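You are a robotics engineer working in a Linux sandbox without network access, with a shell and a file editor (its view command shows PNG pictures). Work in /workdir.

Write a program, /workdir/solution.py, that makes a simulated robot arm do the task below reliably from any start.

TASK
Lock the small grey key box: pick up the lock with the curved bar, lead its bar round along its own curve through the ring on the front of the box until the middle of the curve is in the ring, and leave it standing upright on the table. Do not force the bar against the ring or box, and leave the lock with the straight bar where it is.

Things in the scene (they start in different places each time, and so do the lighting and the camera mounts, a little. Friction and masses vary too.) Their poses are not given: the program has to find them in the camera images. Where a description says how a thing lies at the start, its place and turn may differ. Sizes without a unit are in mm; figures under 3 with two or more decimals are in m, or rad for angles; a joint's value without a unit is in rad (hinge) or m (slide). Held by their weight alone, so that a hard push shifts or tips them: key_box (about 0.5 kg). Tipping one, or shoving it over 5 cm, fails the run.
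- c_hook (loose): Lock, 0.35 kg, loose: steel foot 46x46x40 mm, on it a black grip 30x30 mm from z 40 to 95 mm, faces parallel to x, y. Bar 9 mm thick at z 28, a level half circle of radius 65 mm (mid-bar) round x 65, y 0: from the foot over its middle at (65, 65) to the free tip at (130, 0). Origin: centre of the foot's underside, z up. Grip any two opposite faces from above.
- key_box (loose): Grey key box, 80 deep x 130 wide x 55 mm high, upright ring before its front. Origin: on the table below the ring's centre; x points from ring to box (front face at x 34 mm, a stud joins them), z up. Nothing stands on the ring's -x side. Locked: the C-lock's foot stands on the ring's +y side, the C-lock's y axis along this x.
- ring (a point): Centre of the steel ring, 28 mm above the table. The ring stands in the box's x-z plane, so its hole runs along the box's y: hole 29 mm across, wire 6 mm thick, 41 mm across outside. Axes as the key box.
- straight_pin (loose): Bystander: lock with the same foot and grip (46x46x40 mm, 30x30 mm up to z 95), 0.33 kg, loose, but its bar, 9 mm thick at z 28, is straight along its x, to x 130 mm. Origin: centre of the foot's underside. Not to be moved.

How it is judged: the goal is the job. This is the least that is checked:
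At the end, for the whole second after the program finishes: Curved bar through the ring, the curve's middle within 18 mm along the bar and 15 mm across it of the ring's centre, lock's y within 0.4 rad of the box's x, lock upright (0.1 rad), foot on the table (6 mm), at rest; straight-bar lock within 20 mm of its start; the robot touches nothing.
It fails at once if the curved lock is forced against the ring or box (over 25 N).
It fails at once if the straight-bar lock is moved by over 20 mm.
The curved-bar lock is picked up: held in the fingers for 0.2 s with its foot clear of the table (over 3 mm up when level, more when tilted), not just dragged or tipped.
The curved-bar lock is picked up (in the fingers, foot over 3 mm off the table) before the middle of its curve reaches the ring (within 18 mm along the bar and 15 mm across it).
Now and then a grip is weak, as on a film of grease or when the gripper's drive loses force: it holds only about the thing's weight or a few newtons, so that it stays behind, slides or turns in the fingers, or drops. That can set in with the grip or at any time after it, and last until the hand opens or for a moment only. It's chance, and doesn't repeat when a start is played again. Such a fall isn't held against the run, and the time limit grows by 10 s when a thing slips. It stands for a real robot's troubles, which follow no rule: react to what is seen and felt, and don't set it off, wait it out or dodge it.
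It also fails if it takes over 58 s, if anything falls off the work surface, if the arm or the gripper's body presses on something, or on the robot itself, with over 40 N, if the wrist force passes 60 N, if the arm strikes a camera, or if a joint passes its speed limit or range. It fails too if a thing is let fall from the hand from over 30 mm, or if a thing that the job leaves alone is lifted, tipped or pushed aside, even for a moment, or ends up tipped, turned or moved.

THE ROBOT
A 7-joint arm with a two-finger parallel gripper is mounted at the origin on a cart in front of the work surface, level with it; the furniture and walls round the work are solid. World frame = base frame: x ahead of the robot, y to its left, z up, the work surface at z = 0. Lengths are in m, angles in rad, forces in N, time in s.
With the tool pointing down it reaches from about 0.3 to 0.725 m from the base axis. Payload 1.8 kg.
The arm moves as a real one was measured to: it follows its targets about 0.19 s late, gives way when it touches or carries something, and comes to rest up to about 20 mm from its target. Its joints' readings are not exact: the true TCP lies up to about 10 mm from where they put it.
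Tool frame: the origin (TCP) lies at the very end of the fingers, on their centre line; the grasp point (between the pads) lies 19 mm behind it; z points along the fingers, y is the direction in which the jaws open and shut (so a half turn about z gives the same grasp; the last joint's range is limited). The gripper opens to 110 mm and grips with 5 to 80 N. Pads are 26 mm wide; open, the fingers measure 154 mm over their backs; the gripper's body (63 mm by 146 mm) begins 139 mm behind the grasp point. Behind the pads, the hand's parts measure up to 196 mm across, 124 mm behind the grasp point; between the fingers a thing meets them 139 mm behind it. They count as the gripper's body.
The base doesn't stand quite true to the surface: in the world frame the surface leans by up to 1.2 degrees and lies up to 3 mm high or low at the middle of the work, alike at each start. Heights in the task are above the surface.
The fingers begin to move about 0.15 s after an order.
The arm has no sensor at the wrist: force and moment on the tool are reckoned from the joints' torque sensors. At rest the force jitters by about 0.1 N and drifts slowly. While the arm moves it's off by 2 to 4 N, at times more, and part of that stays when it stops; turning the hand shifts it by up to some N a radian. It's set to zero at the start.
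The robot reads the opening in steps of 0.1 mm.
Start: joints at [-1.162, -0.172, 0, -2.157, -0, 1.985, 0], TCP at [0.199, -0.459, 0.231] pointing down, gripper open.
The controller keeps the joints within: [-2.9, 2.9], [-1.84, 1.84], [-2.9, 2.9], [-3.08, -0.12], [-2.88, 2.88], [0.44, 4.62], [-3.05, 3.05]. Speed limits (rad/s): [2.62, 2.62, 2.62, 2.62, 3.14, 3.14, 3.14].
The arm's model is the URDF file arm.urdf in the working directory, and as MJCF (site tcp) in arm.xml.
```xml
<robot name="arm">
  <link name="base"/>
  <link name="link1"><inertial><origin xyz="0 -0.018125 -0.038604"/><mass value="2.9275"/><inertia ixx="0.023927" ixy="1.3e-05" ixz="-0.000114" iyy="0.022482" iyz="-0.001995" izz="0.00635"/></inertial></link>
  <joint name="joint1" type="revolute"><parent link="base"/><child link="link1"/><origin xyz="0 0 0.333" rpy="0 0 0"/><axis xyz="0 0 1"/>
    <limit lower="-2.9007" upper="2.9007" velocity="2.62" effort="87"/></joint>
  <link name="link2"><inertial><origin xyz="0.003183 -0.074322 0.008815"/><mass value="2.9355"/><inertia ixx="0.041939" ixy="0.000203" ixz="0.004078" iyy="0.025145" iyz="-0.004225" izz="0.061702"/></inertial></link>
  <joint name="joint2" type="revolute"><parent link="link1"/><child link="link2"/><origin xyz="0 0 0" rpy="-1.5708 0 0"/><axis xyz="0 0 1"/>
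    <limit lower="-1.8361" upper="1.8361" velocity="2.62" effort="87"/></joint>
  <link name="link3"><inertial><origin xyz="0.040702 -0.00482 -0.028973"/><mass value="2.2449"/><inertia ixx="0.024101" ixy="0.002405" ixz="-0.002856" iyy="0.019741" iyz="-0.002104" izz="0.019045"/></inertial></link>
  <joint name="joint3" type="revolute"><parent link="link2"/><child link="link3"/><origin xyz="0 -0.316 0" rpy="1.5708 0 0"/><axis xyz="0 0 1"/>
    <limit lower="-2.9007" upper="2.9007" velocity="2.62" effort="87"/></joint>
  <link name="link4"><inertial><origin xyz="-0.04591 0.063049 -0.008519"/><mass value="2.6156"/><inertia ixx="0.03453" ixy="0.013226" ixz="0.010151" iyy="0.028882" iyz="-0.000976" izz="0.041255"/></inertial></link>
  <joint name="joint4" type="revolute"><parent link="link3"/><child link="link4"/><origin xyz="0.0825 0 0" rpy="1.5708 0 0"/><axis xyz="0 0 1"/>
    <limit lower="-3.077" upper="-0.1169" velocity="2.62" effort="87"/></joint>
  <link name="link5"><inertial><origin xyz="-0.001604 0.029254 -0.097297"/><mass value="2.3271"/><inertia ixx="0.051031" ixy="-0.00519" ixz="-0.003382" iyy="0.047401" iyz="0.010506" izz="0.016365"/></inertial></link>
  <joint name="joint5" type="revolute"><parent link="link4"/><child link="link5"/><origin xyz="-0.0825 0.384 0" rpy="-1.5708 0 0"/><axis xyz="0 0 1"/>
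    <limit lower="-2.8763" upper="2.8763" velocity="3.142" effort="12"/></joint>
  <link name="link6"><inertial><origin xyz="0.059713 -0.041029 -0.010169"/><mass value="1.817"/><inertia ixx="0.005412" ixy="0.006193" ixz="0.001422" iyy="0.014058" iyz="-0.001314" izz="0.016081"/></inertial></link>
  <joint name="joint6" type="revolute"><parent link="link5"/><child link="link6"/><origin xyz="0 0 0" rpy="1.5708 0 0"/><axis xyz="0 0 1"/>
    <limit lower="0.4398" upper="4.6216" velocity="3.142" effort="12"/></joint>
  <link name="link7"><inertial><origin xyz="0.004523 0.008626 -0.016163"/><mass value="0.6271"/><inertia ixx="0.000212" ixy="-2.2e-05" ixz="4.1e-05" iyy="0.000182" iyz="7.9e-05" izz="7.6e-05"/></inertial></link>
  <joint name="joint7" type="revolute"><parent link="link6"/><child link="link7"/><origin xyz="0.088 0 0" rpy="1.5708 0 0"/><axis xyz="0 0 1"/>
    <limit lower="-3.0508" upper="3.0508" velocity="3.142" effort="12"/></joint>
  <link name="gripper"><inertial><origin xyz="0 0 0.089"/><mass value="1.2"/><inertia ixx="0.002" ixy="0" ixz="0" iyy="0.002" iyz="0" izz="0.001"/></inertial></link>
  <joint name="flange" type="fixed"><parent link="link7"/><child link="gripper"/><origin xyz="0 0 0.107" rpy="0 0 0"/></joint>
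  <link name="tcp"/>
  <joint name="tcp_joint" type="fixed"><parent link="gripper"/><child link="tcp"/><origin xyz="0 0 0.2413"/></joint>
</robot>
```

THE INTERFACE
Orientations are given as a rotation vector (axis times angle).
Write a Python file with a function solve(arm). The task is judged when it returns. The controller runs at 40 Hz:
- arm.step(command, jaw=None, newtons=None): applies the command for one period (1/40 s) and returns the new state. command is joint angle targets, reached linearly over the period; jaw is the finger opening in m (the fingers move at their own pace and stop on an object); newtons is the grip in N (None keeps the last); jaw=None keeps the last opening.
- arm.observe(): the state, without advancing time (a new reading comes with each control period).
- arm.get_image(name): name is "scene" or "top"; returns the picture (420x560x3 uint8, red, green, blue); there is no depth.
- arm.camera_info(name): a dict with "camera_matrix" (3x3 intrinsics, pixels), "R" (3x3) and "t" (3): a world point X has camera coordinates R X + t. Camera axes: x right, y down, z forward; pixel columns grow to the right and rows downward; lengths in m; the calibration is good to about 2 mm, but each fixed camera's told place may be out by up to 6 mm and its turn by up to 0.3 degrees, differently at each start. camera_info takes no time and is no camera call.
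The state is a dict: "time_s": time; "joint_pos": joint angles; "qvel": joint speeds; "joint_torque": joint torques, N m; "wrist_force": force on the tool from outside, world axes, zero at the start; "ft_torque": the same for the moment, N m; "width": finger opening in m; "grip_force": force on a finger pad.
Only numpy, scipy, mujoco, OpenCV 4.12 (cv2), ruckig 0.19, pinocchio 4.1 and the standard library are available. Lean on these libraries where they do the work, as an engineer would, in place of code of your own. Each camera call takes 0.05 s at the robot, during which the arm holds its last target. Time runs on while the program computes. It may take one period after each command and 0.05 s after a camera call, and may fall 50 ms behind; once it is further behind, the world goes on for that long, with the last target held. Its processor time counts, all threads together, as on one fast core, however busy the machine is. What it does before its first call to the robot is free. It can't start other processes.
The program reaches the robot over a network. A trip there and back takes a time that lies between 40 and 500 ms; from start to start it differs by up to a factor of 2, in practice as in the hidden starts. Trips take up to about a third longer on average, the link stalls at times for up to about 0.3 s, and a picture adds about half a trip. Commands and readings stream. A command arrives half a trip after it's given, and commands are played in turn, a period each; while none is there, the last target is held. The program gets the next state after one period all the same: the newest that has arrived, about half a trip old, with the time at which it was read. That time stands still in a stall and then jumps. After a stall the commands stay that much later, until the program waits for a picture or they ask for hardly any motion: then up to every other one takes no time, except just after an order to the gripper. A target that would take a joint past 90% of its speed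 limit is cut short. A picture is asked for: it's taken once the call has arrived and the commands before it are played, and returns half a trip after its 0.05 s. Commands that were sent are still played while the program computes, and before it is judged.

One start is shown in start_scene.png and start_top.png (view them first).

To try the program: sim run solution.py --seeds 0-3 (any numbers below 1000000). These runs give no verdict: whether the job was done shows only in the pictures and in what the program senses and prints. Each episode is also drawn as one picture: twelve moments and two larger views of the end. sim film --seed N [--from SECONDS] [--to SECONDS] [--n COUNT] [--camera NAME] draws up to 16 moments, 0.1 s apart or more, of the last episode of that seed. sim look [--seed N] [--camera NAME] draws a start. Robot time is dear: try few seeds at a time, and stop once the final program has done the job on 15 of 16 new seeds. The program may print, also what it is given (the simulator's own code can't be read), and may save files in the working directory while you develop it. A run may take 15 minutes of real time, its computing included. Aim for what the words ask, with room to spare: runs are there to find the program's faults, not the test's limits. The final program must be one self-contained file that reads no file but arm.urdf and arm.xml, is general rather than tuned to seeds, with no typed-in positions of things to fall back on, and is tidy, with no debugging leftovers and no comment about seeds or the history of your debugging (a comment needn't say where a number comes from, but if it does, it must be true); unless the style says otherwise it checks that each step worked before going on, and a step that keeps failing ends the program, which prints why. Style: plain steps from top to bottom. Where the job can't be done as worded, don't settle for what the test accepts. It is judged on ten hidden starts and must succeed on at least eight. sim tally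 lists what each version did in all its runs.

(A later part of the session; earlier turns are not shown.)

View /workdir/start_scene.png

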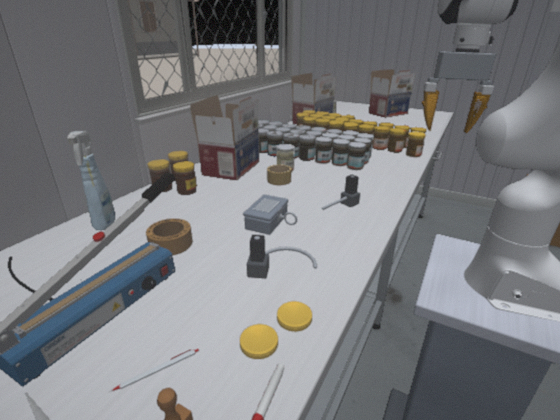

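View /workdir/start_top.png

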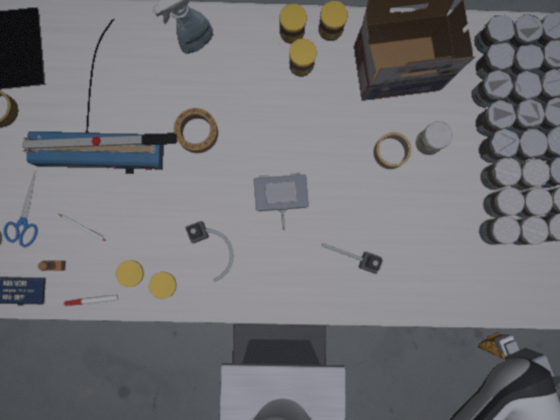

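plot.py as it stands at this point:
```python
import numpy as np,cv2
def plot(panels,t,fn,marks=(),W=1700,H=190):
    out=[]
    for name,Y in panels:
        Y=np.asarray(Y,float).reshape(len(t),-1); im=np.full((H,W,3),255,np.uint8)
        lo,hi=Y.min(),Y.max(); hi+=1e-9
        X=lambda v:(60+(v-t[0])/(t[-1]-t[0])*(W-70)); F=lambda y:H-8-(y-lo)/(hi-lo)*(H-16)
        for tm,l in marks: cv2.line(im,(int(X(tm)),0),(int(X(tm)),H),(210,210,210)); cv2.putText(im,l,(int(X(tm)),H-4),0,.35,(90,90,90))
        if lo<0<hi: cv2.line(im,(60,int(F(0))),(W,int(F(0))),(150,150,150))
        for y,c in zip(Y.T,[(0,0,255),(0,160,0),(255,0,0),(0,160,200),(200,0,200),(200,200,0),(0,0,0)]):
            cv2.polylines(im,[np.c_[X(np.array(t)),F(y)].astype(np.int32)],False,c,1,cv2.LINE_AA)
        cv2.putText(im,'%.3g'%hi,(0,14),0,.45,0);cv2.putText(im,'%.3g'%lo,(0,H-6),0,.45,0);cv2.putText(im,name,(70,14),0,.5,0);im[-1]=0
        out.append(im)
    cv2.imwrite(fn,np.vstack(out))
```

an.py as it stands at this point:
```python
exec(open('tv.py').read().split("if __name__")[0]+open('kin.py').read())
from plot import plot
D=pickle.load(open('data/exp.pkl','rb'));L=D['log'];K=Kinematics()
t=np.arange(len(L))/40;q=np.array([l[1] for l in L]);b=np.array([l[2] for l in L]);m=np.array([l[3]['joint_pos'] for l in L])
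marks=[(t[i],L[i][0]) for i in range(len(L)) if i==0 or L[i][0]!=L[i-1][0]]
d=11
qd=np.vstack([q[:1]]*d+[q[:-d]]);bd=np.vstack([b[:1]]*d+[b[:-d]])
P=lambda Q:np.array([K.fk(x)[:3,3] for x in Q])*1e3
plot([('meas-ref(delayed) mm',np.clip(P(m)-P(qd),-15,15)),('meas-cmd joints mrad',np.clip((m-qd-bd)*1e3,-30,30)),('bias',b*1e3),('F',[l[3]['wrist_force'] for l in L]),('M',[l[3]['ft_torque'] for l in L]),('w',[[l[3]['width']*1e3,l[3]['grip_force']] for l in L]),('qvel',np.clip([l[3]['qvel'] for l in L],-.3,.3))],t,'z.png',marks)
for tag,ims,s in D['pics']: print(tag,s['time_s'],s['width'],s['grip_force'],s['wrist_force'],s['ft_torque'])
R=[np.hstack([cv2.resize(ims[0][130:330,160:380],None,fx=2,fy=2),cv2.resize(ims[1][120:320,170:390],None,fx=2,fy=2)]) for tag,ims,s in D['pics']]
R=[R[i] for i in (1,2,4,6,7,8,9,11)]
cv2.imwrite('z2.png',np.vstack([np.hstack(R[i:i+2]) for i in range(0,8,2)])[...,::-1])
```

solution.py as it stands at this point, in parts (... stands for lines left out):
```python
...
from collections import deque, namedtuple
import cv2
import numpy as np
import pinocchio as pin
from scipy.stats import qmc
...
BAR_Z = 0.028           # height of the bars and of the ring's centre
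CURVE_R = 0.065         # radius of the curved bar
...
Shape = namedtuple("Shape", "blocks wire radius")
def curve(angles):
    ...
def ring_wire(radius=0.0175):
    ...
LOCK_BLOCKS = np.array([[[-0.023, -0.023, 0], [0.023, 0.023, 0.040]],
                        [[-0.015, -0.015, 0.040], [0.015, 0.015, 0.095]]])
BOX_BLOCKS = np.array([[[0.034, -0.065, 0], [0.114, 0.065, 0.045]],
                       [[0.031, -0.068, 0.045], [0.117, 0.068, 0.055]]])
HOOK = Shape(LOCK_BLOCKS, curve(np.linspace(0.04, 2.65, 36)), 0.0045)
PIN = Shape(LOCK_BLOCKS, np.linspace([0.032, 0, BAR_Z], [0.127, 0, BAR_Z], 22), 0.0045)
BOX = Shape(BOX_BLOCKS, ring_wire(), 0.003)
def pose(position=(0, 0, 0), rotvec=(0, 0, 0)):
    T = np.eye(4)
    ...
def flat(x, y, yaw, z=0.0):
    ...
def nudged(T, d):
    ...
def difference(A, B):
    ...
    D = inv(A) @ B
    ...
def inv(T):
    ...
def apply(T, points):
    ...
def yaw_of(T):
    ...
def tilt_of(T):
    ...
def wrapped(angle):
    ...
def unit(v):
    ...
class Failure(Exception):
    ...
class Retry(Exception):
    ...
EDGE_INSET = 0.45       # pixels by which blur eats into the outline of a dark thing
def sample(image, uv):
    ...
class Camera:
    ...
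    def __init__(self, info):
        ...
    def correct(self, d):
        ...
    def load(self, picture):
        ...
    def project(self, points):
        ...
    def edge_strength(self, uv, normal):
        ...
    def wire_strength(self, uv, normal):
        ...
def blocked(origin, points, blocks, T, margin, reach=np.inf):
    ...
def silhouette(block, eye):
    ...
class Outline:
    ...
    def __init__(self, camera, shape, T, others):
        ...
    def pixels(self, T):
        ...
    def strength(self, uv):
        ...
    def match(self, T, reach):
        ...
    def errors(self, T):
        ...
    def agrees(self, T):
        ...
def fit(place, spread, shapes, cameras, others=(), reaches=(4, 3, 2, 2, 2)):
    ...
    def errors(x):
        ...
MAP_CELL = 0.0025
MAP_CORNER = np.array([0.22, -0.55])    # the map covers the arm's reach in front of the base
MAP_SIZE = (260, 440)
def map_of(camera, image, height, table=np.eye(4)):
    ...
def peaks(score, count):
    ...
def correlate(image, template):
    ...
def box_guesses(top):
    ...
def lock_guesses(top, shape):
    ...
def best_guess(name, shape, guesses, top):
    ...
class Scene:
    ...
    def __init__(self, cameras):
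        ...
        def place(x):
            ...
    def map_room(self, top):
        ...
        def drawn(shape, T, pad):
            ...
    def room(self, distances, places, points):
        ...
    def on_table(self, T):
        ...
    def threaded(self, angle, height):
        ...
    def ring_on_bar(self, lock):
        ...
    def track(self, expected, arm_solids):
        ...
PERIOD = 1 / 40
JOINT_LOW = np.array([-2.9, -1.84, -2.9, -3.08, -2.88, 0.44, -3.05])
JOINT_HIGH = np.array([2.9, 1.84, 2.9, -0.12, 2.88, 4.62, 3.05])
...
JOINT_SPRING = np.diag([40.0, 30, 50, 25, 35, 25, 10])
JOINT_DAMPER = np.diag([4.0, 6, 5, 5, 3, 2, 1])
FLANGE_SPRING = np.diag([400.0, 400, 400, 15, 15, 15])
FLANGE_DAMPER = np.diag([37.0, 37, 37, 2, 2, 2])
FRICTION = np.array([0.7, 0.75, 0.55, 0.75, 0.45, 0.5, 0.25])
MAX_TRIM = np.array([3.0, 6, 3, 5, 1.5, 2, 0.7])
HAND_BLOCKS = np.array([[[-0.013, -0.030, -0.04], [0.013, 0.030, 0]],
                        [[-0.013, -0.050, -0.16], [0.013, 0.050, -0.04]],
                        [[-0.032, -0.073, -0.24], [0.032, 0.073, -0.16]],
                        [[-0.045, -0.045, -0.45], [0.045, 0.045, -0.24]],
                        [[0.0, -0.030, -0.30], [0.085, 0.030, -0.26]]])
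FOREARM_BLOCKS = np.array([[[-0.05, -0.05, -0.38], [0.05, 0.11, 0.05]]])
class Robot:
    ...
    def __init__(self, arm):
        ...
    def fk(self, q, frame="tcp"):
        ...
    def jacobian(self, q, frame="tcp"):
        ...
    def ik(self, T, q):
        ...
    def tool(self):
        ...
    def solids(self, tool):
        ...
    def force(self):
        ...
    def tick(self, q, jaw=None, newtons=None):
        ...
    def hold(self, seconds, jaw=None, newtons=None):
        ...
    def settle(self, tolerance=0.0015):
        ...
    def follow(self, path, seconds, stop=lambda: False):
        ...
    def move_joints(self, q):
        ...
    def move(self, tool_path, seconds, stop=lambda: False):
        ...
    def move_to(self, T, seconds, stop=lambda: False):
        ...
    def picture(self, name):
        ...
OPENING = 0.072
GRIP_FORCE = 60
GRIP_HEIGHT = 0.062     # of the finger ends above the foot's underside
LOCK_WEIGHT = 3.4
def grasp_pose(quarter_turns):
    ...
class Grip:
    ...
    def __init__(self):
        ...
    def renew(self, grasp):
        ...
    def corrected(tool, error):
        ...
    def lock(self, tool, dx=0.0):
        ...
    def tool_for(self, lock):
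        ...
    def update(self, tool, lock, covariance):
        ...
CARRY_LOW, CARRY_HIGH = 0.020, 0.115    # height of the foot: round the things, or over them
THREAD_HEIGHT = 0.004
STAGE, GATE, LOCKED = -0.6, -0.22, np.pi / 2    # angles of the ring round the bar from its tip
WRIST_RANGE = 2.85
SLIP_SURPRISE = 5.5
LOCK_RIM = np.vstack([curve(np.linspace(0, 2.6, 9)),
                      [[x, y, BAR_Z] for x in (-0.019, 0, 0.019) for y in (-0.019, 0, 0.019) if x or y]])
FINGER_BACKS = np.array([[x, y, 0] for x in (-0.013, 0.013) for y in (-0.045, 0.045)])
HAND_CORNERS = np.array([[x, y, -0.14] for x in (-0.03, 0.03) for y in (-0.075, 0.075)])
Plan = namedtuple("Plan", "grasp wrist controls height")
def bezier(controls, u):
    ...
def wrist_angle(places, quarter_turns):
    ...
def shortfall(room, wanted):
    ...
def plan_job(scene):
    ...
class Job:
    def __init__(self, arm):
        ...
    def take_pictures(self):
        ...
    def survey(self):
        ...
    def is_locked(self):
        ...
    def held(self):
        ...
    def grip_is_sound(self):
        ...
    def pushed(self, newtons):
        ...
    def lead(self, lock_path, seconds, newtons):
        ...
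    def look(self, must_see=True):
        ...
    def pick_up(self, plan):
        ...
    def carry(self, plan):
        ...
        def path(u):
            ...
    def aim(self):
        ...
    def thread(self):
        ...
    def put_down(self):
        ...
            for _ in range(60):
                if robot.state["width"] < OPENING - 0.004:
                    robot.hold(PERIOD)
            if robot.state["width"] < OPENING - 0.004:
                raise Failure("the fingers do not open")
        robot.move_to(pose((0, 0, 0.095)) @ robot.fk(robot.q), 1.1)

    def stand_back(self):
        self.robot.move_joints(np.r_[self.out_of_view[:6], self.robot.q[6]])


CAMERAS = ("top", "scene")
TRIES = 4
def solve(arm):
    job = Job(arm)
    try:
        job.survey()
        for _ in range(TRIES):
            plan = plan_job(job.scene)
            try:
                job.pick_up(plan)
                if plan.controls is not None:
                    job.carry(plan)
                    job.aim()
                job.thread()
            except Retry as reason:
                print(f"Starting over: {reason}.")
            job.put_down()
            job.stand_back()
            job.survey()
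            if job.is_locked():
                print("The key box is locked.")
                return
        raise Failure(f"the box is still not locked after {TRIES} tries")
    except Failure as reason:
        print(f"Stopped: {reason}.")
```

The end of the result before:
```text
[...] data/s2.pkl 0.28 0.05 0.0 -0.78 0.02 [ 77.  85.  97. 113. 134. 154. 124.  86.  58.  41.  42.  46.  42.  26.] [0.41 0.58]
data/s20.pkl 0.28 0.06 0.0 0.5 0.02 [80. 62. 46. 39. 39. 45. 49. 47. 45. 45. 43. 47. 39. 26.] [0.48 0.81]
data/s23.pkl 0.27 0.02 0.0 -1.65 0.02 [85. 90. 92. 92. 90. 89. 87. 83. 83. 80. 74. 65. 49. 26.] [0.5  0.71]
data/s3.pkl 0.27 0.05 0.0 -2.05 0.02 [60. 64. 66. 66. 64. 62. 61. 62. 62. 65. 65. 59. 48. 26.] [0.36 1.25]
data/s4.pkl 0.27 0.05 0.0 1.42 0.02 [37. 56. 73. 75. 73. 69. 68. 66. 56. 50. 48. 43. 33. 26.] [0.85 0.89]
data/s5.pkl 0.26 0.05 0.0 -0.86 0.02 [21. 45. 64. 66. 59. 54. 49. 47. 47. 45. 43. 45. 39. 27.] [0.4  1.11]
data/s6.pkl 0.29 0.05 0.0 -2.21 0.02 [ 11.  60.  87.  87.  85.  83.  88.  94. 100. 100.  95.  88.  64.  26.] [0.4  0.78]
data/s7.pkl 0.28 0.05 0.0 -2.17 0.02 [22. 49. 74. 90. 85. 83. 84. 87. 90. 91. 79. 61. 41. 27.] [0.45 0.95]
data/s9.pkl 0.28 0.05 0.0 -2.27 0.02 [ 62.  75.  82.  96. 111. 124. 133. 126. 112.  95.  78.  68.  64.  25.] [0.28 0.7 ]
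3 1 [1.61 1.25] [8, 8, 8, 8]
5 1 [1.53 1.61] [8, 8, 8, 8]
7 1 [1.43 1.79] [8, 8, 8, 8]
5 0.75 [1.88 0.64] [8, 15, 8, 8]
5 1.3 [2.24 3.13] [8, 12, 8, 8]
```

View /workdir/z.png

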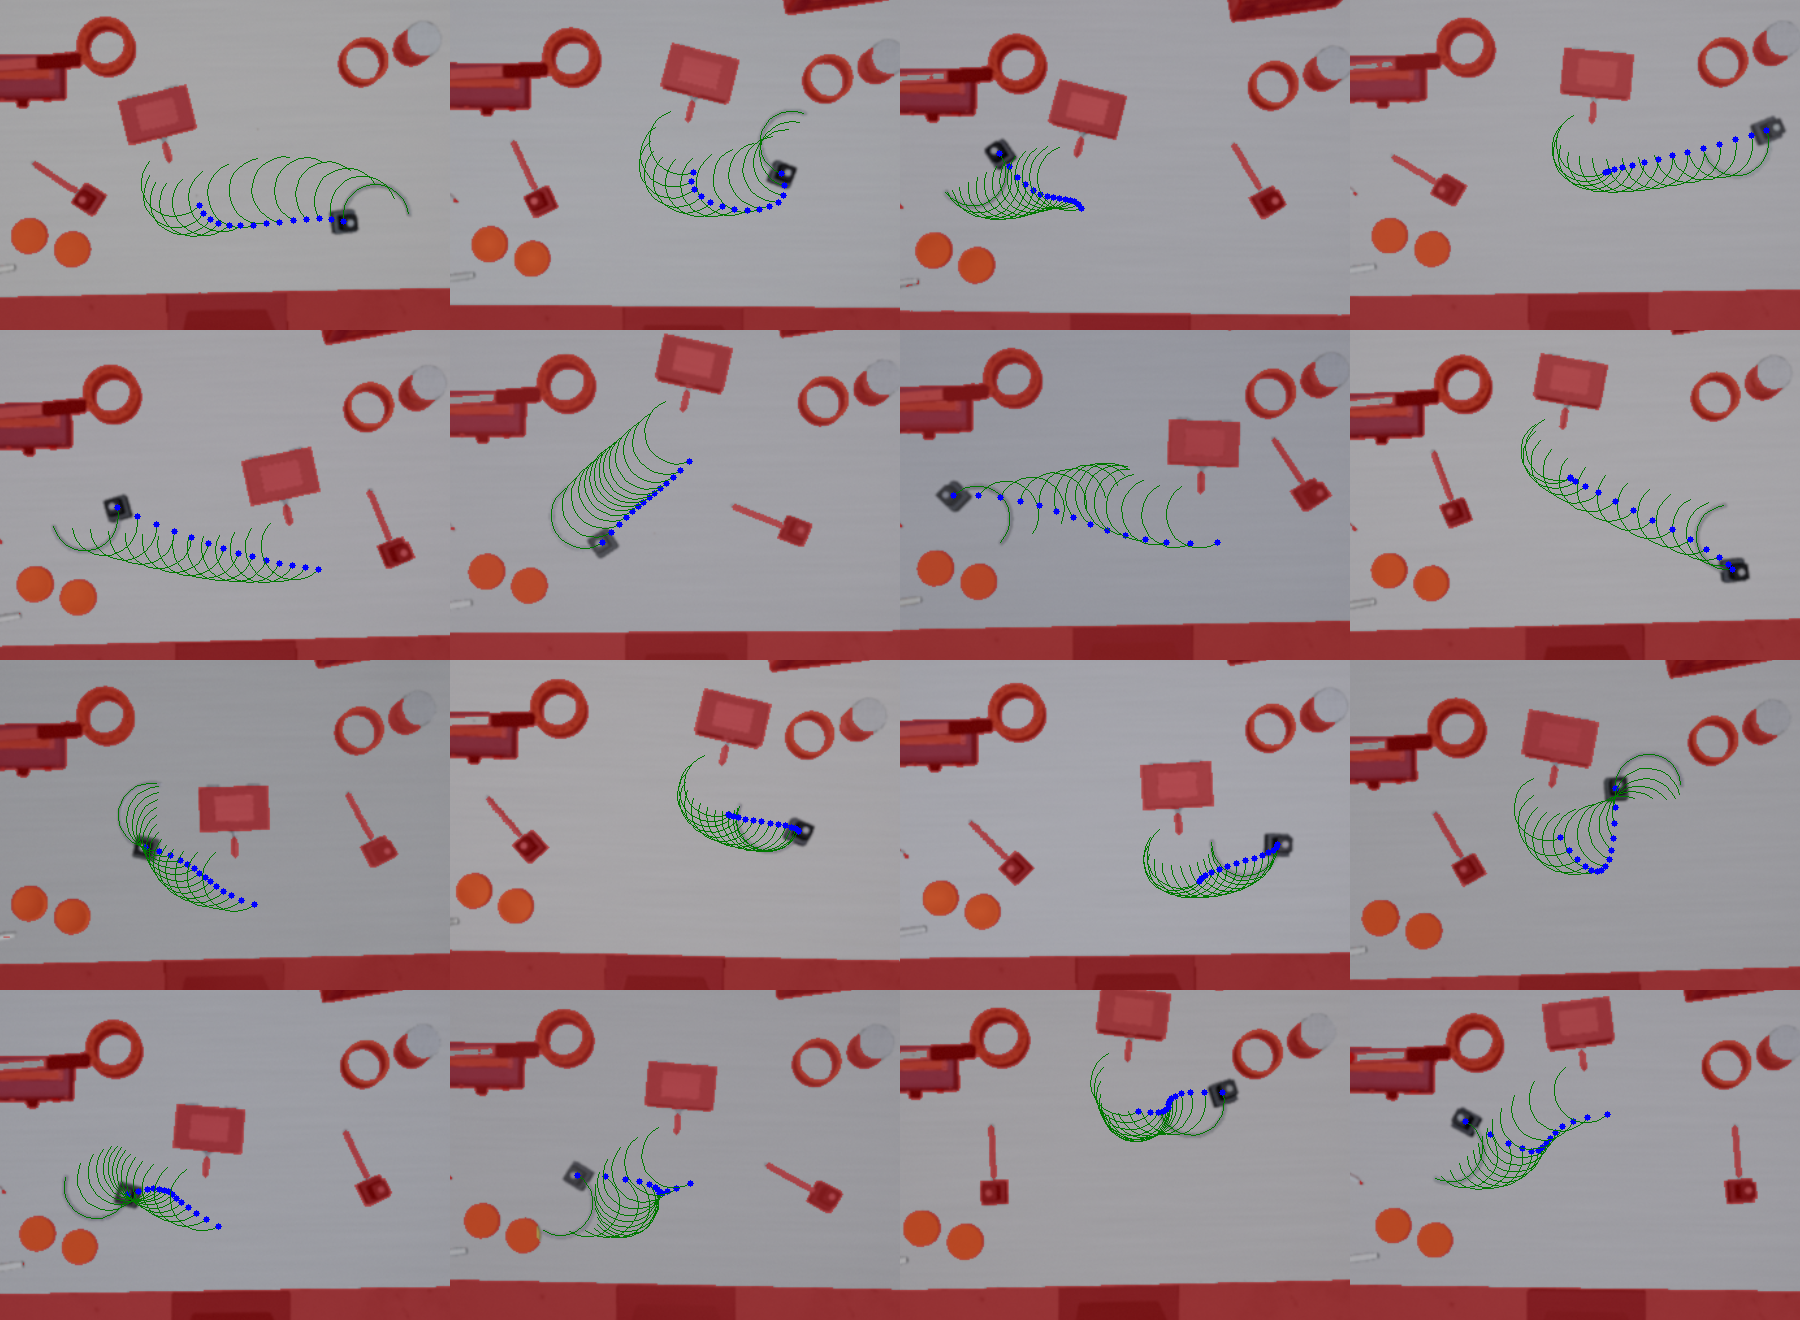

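```bash
cd /workdir; cat > dbg.py <<'E'


import pickle, os
np.set_printoptions(precision=1,suppress=True,linewidth=200)
LOG=dict(ticks=[],looks=[],surveys=[])
def _wrap(cls,name,after):
    f=getattr(cls,name)
    def g(self,*a,**k):
        r=f(self,*a,**k); after(self,r,*a,**k); return r
    setattr(cls,name,g)
J={}
def now(): return J['j'].robot.state['time_s']
_wrap(Job,'__init__',lambda s,r,*a:J.update(j=s,tag=''))
_wrap(Robot,'tick',lambda s,r,*a,**k:LOG['ticks'].append((J['tag'],s.q,s.trim,s.error,s.state,(inv(J['j'].scene.table)@J['j'].held())[2,3],J['j'].scene.ring_on_bar(J['j'].held()))))
def _tag(name):
    f=getattr(Job,name)
    def g(self,*a,**k): J['tag']=name; return f(self,*a,**k)
    setattr(Job,name,g)
for n in ('pick_up','carry','aim','thread','put_down','stand_back'): _tag(n)
def _sv(s,r):
    S=s.scene;a,o=S.ring_on_bar(S.lock)
    LOG['surveys'].append(([c.colour.astype(np.uint8) for c in s.cameras],[dict(camera_matrix=c.K,R=c.told[:3,:3],t=c.told[:3,3]) for c in s.cameras]))
    print('%.1f survey'%now(),'box',S.on_table(S.box)*[1e3,1e3,57.3],'lock',S.on_table(S.lock)*[1e3,1e3,57.3],'pin',S.on_table(S.straight)*[1e3,1e3,57.3],'along %.1f off %.1f'%((a-LOCKED)*65,o*1e3))
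_wrap(Job,'survey',_sv)
def _tr(s,r,exp,sol):
    LOG['looks'].append(dict(tag=J['tag'],ims=[c.colour.astype(np.uint8) for c in s.cameras],exp=exp,sol=sol,r=r,box=s.box,straight=s.straight,table=s.table,cams=[(c.K,c.from_world,c.wire_shift) for c in s.cameras]))
    if not r[2]: print('  not seen')
_wrap(Scene,'track',_tr)
_u=Grip.update
def _up(s,tool,lock,cov):
    S=J['j'].scene;d=difference(s.lock(tool),lock);r=_u(s,tool,lock,cov);H=s.lock(tool);a,o=S.ring_on_bar(H)
    print('%.1f %-7s sur %.1f'%(now(),J['tag'],r),'inn',d*([1e3]*3+[57.3]*3),'e',s.x[:3]*1e3,'g',s.x[6:9]*1e3,'z %.1f ang %.2f off %.1f'%((inv(S.table)@H)[2,3]*1e3,a,o*1e3),'F',J['j'].robot.force(),'w %.1f'%(J['j'].robot.state['width']*1e3));return r
Grip.update=_up
_p=plan_job
def plan_job(s):
    p=_p(s);print('  plan',round(yaw_of(p.grasp),2),round(p.wrist,2),p.height);return p
_solve=solve
def solve(arm):
    try: _solve(arm)
    finally:
        b=J['j'].scene; n='data/run_%06d.pkl'%np.random.default_rng().integers(1e6);print(n)
        pickle.dump(LOG,open(n,'wb'))
E
cat > mk.sh <<'E'
cat head.py vis.py rob.py task.py > solution.py; cat solution.py dbg.py > dev.py
E
cat > an.py <<'E'
exec(open('tv.py').read().split("if __name__")[0]+open('rob.py').read())
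from plot import plot
D=pickle.load(open(sys.argv[1],'rb'));L=D['ticks']
class A:
    def observe(s): return L[0][4]
R=Robot(A());t=np.array([l[4]['time_s'] for l in L]);marks=[(t[i],L[i][0]) for i in range(len(L)) if i==0 or L[i][0]!=L[i-1][0]]
plot([('err mm',np.clip([R.jacobian(l[1])[:3]@l[3]*1e3 for l in L],-8,8)),('trim',[l[2] for l in L]),('F',[l[4]['wrist_force'] for l in L]),('z, off',np.clip([[l[5]*1e3,l[6][1]*1e3] for l in L],-5,25)),('w',[[l[4]['width']*1e3,l[4]['grip_force']] for l in L]),('qvel',np.clip([l[4]['qvel'] for l in L],-.3,.3))],t,'z.png',marks)
out=[]
for k in D['looks']:
    cams=[]
    for (K,F,w),im in zip(k['cams'],k['ims']):
        c=Camera(dict(camera_matrix=K,R=F[:3,:3],t=F[:3,3]));c.wire_shift=w;c.load(im);cams.append(c)
    H=k['r'][0]
    out.append(np.hstack([draw(c,[(HOOK,H),(BOX,k['box'])],apply(H,np.array([.07,.02,.03])),size=(100,80),k=4,others=k['sol']) for c in cams]))
if len(out)%2: out.append(out[0]*0)
cv2.imwrite('z2.png',np.vstack([np.hstack(out[i:i+2]) for i in range(0,len(out),2)]))
E
sh mk.sh; sim run dev.py --seeds 5; python an.py $(ls -t data/run_* | head -1)
```

View /workdir/z.png

View /workdir/z2.png

```text
seed 5: ran (29.34 s, 1.07 s of it while the program computed)
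  peaks (forces smoothed over 0.04 s; joint_speed as a share of its limit): {'wrist_N': 7.53, 'joint_speed': 0.49}
  printed:
    0.3 survey box [511.5  51.7  -6.1] lock [456.9 209.2  74. ] pin [ 457.5 -284.    24.4] along -277.4 off 158.0
      plan 0.0 -0.86 0.02
    7.1 pick_up sur 0.1 inn [-0.2  0.4 -0.7  0.1  0.  -0.2] e [-0.1 -0.  -0.2] g [-0.1 -0.   0.5] z 0.0 ang -2.70 off 158.0 F [ 2.4 -4.4  3.1] w 27.9
    8.9 pick_up sur 1.0 inn [-0.4  0.4  1.2  0.9  0.6  1.1] e [-0.1 -0.   0.2] g [-0. -0. -0.] z 20.6 ang -2.70 off 158.5 F [ 1.2 -4.1 -5. ] w 27.9
    12.5 carry   sur 1.4 inn [ 2.  -2.1  1.5  1.8  0.6  0.2] e [ 1.4 -2.6  1.9] g [ 2.3 -0.  -0.1] z 21.5 ang -0.60 off 20.5 F [ 0.1 -2.8 -4.8] w 27.9
    14.2 aim     sur 1.4 inn [-0.6 -3.4 -0.2  0.2  0.6  0.2] e [-1.4 -5.4  1.8] g [ 5.4  0.2 -0. ] z 3.8 ang -0.17 off 3.5 F [-0.  -3.3 -4.7] w 27.9
    16.1 thread  sur 1.5 inn [-0.2 -2.5  0.3 -0.7  0.9 -0.7] e [-3.6 -6.5  1.8] g [ 7.5  0.2 -0.1] z 3.9 ang 0.29 off 3.2 F [-0.8 -2.2 -4.5] w 27.9
    17.9 thread  sur 2.6 inn [-1.2 -0.2  0.7 -1.1  2.3 -1.6] e [-3.6 -6.3  2.1] g [ 7.7  0.1 -0.1] z 3.9 ang 0.71 off 2.0 F [-0.6 -1.3 -5.4] w 27.9
    19.8 thread  sur 1.9 inn [-0.6 -0.8  0.  -1.8  1.6 -0.4] e [-3.4 -6.3  2.2] g [ 7.8  0.1 -0.1] z 3.3 ang 1.13 off 2.3 F [ 1.  -0.4 -4.1] w 27.9
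    21.7 thread  sur 1.7 inn [ 1.5  0.6  0.2  1.1 -2.2 -0.4] e [-3.5 -6.1  2.5] g [ 7.5  0.  -0.1] z 4.1 ang 1.57 off 5.5 F [ 2.4 -1.  -3.6] w 27.9
    27.7 survey box [512.5  51.5  -6.2] lock [455.5 123.1 -95.3] pin [ 458.1 -284.8   23.9] along -1.1 off 1.7
    The key box is locked.
    data/run_825330.pkl
seed 5 drawn, picture: /workdir/pics/film_18_5.png
1 run
```

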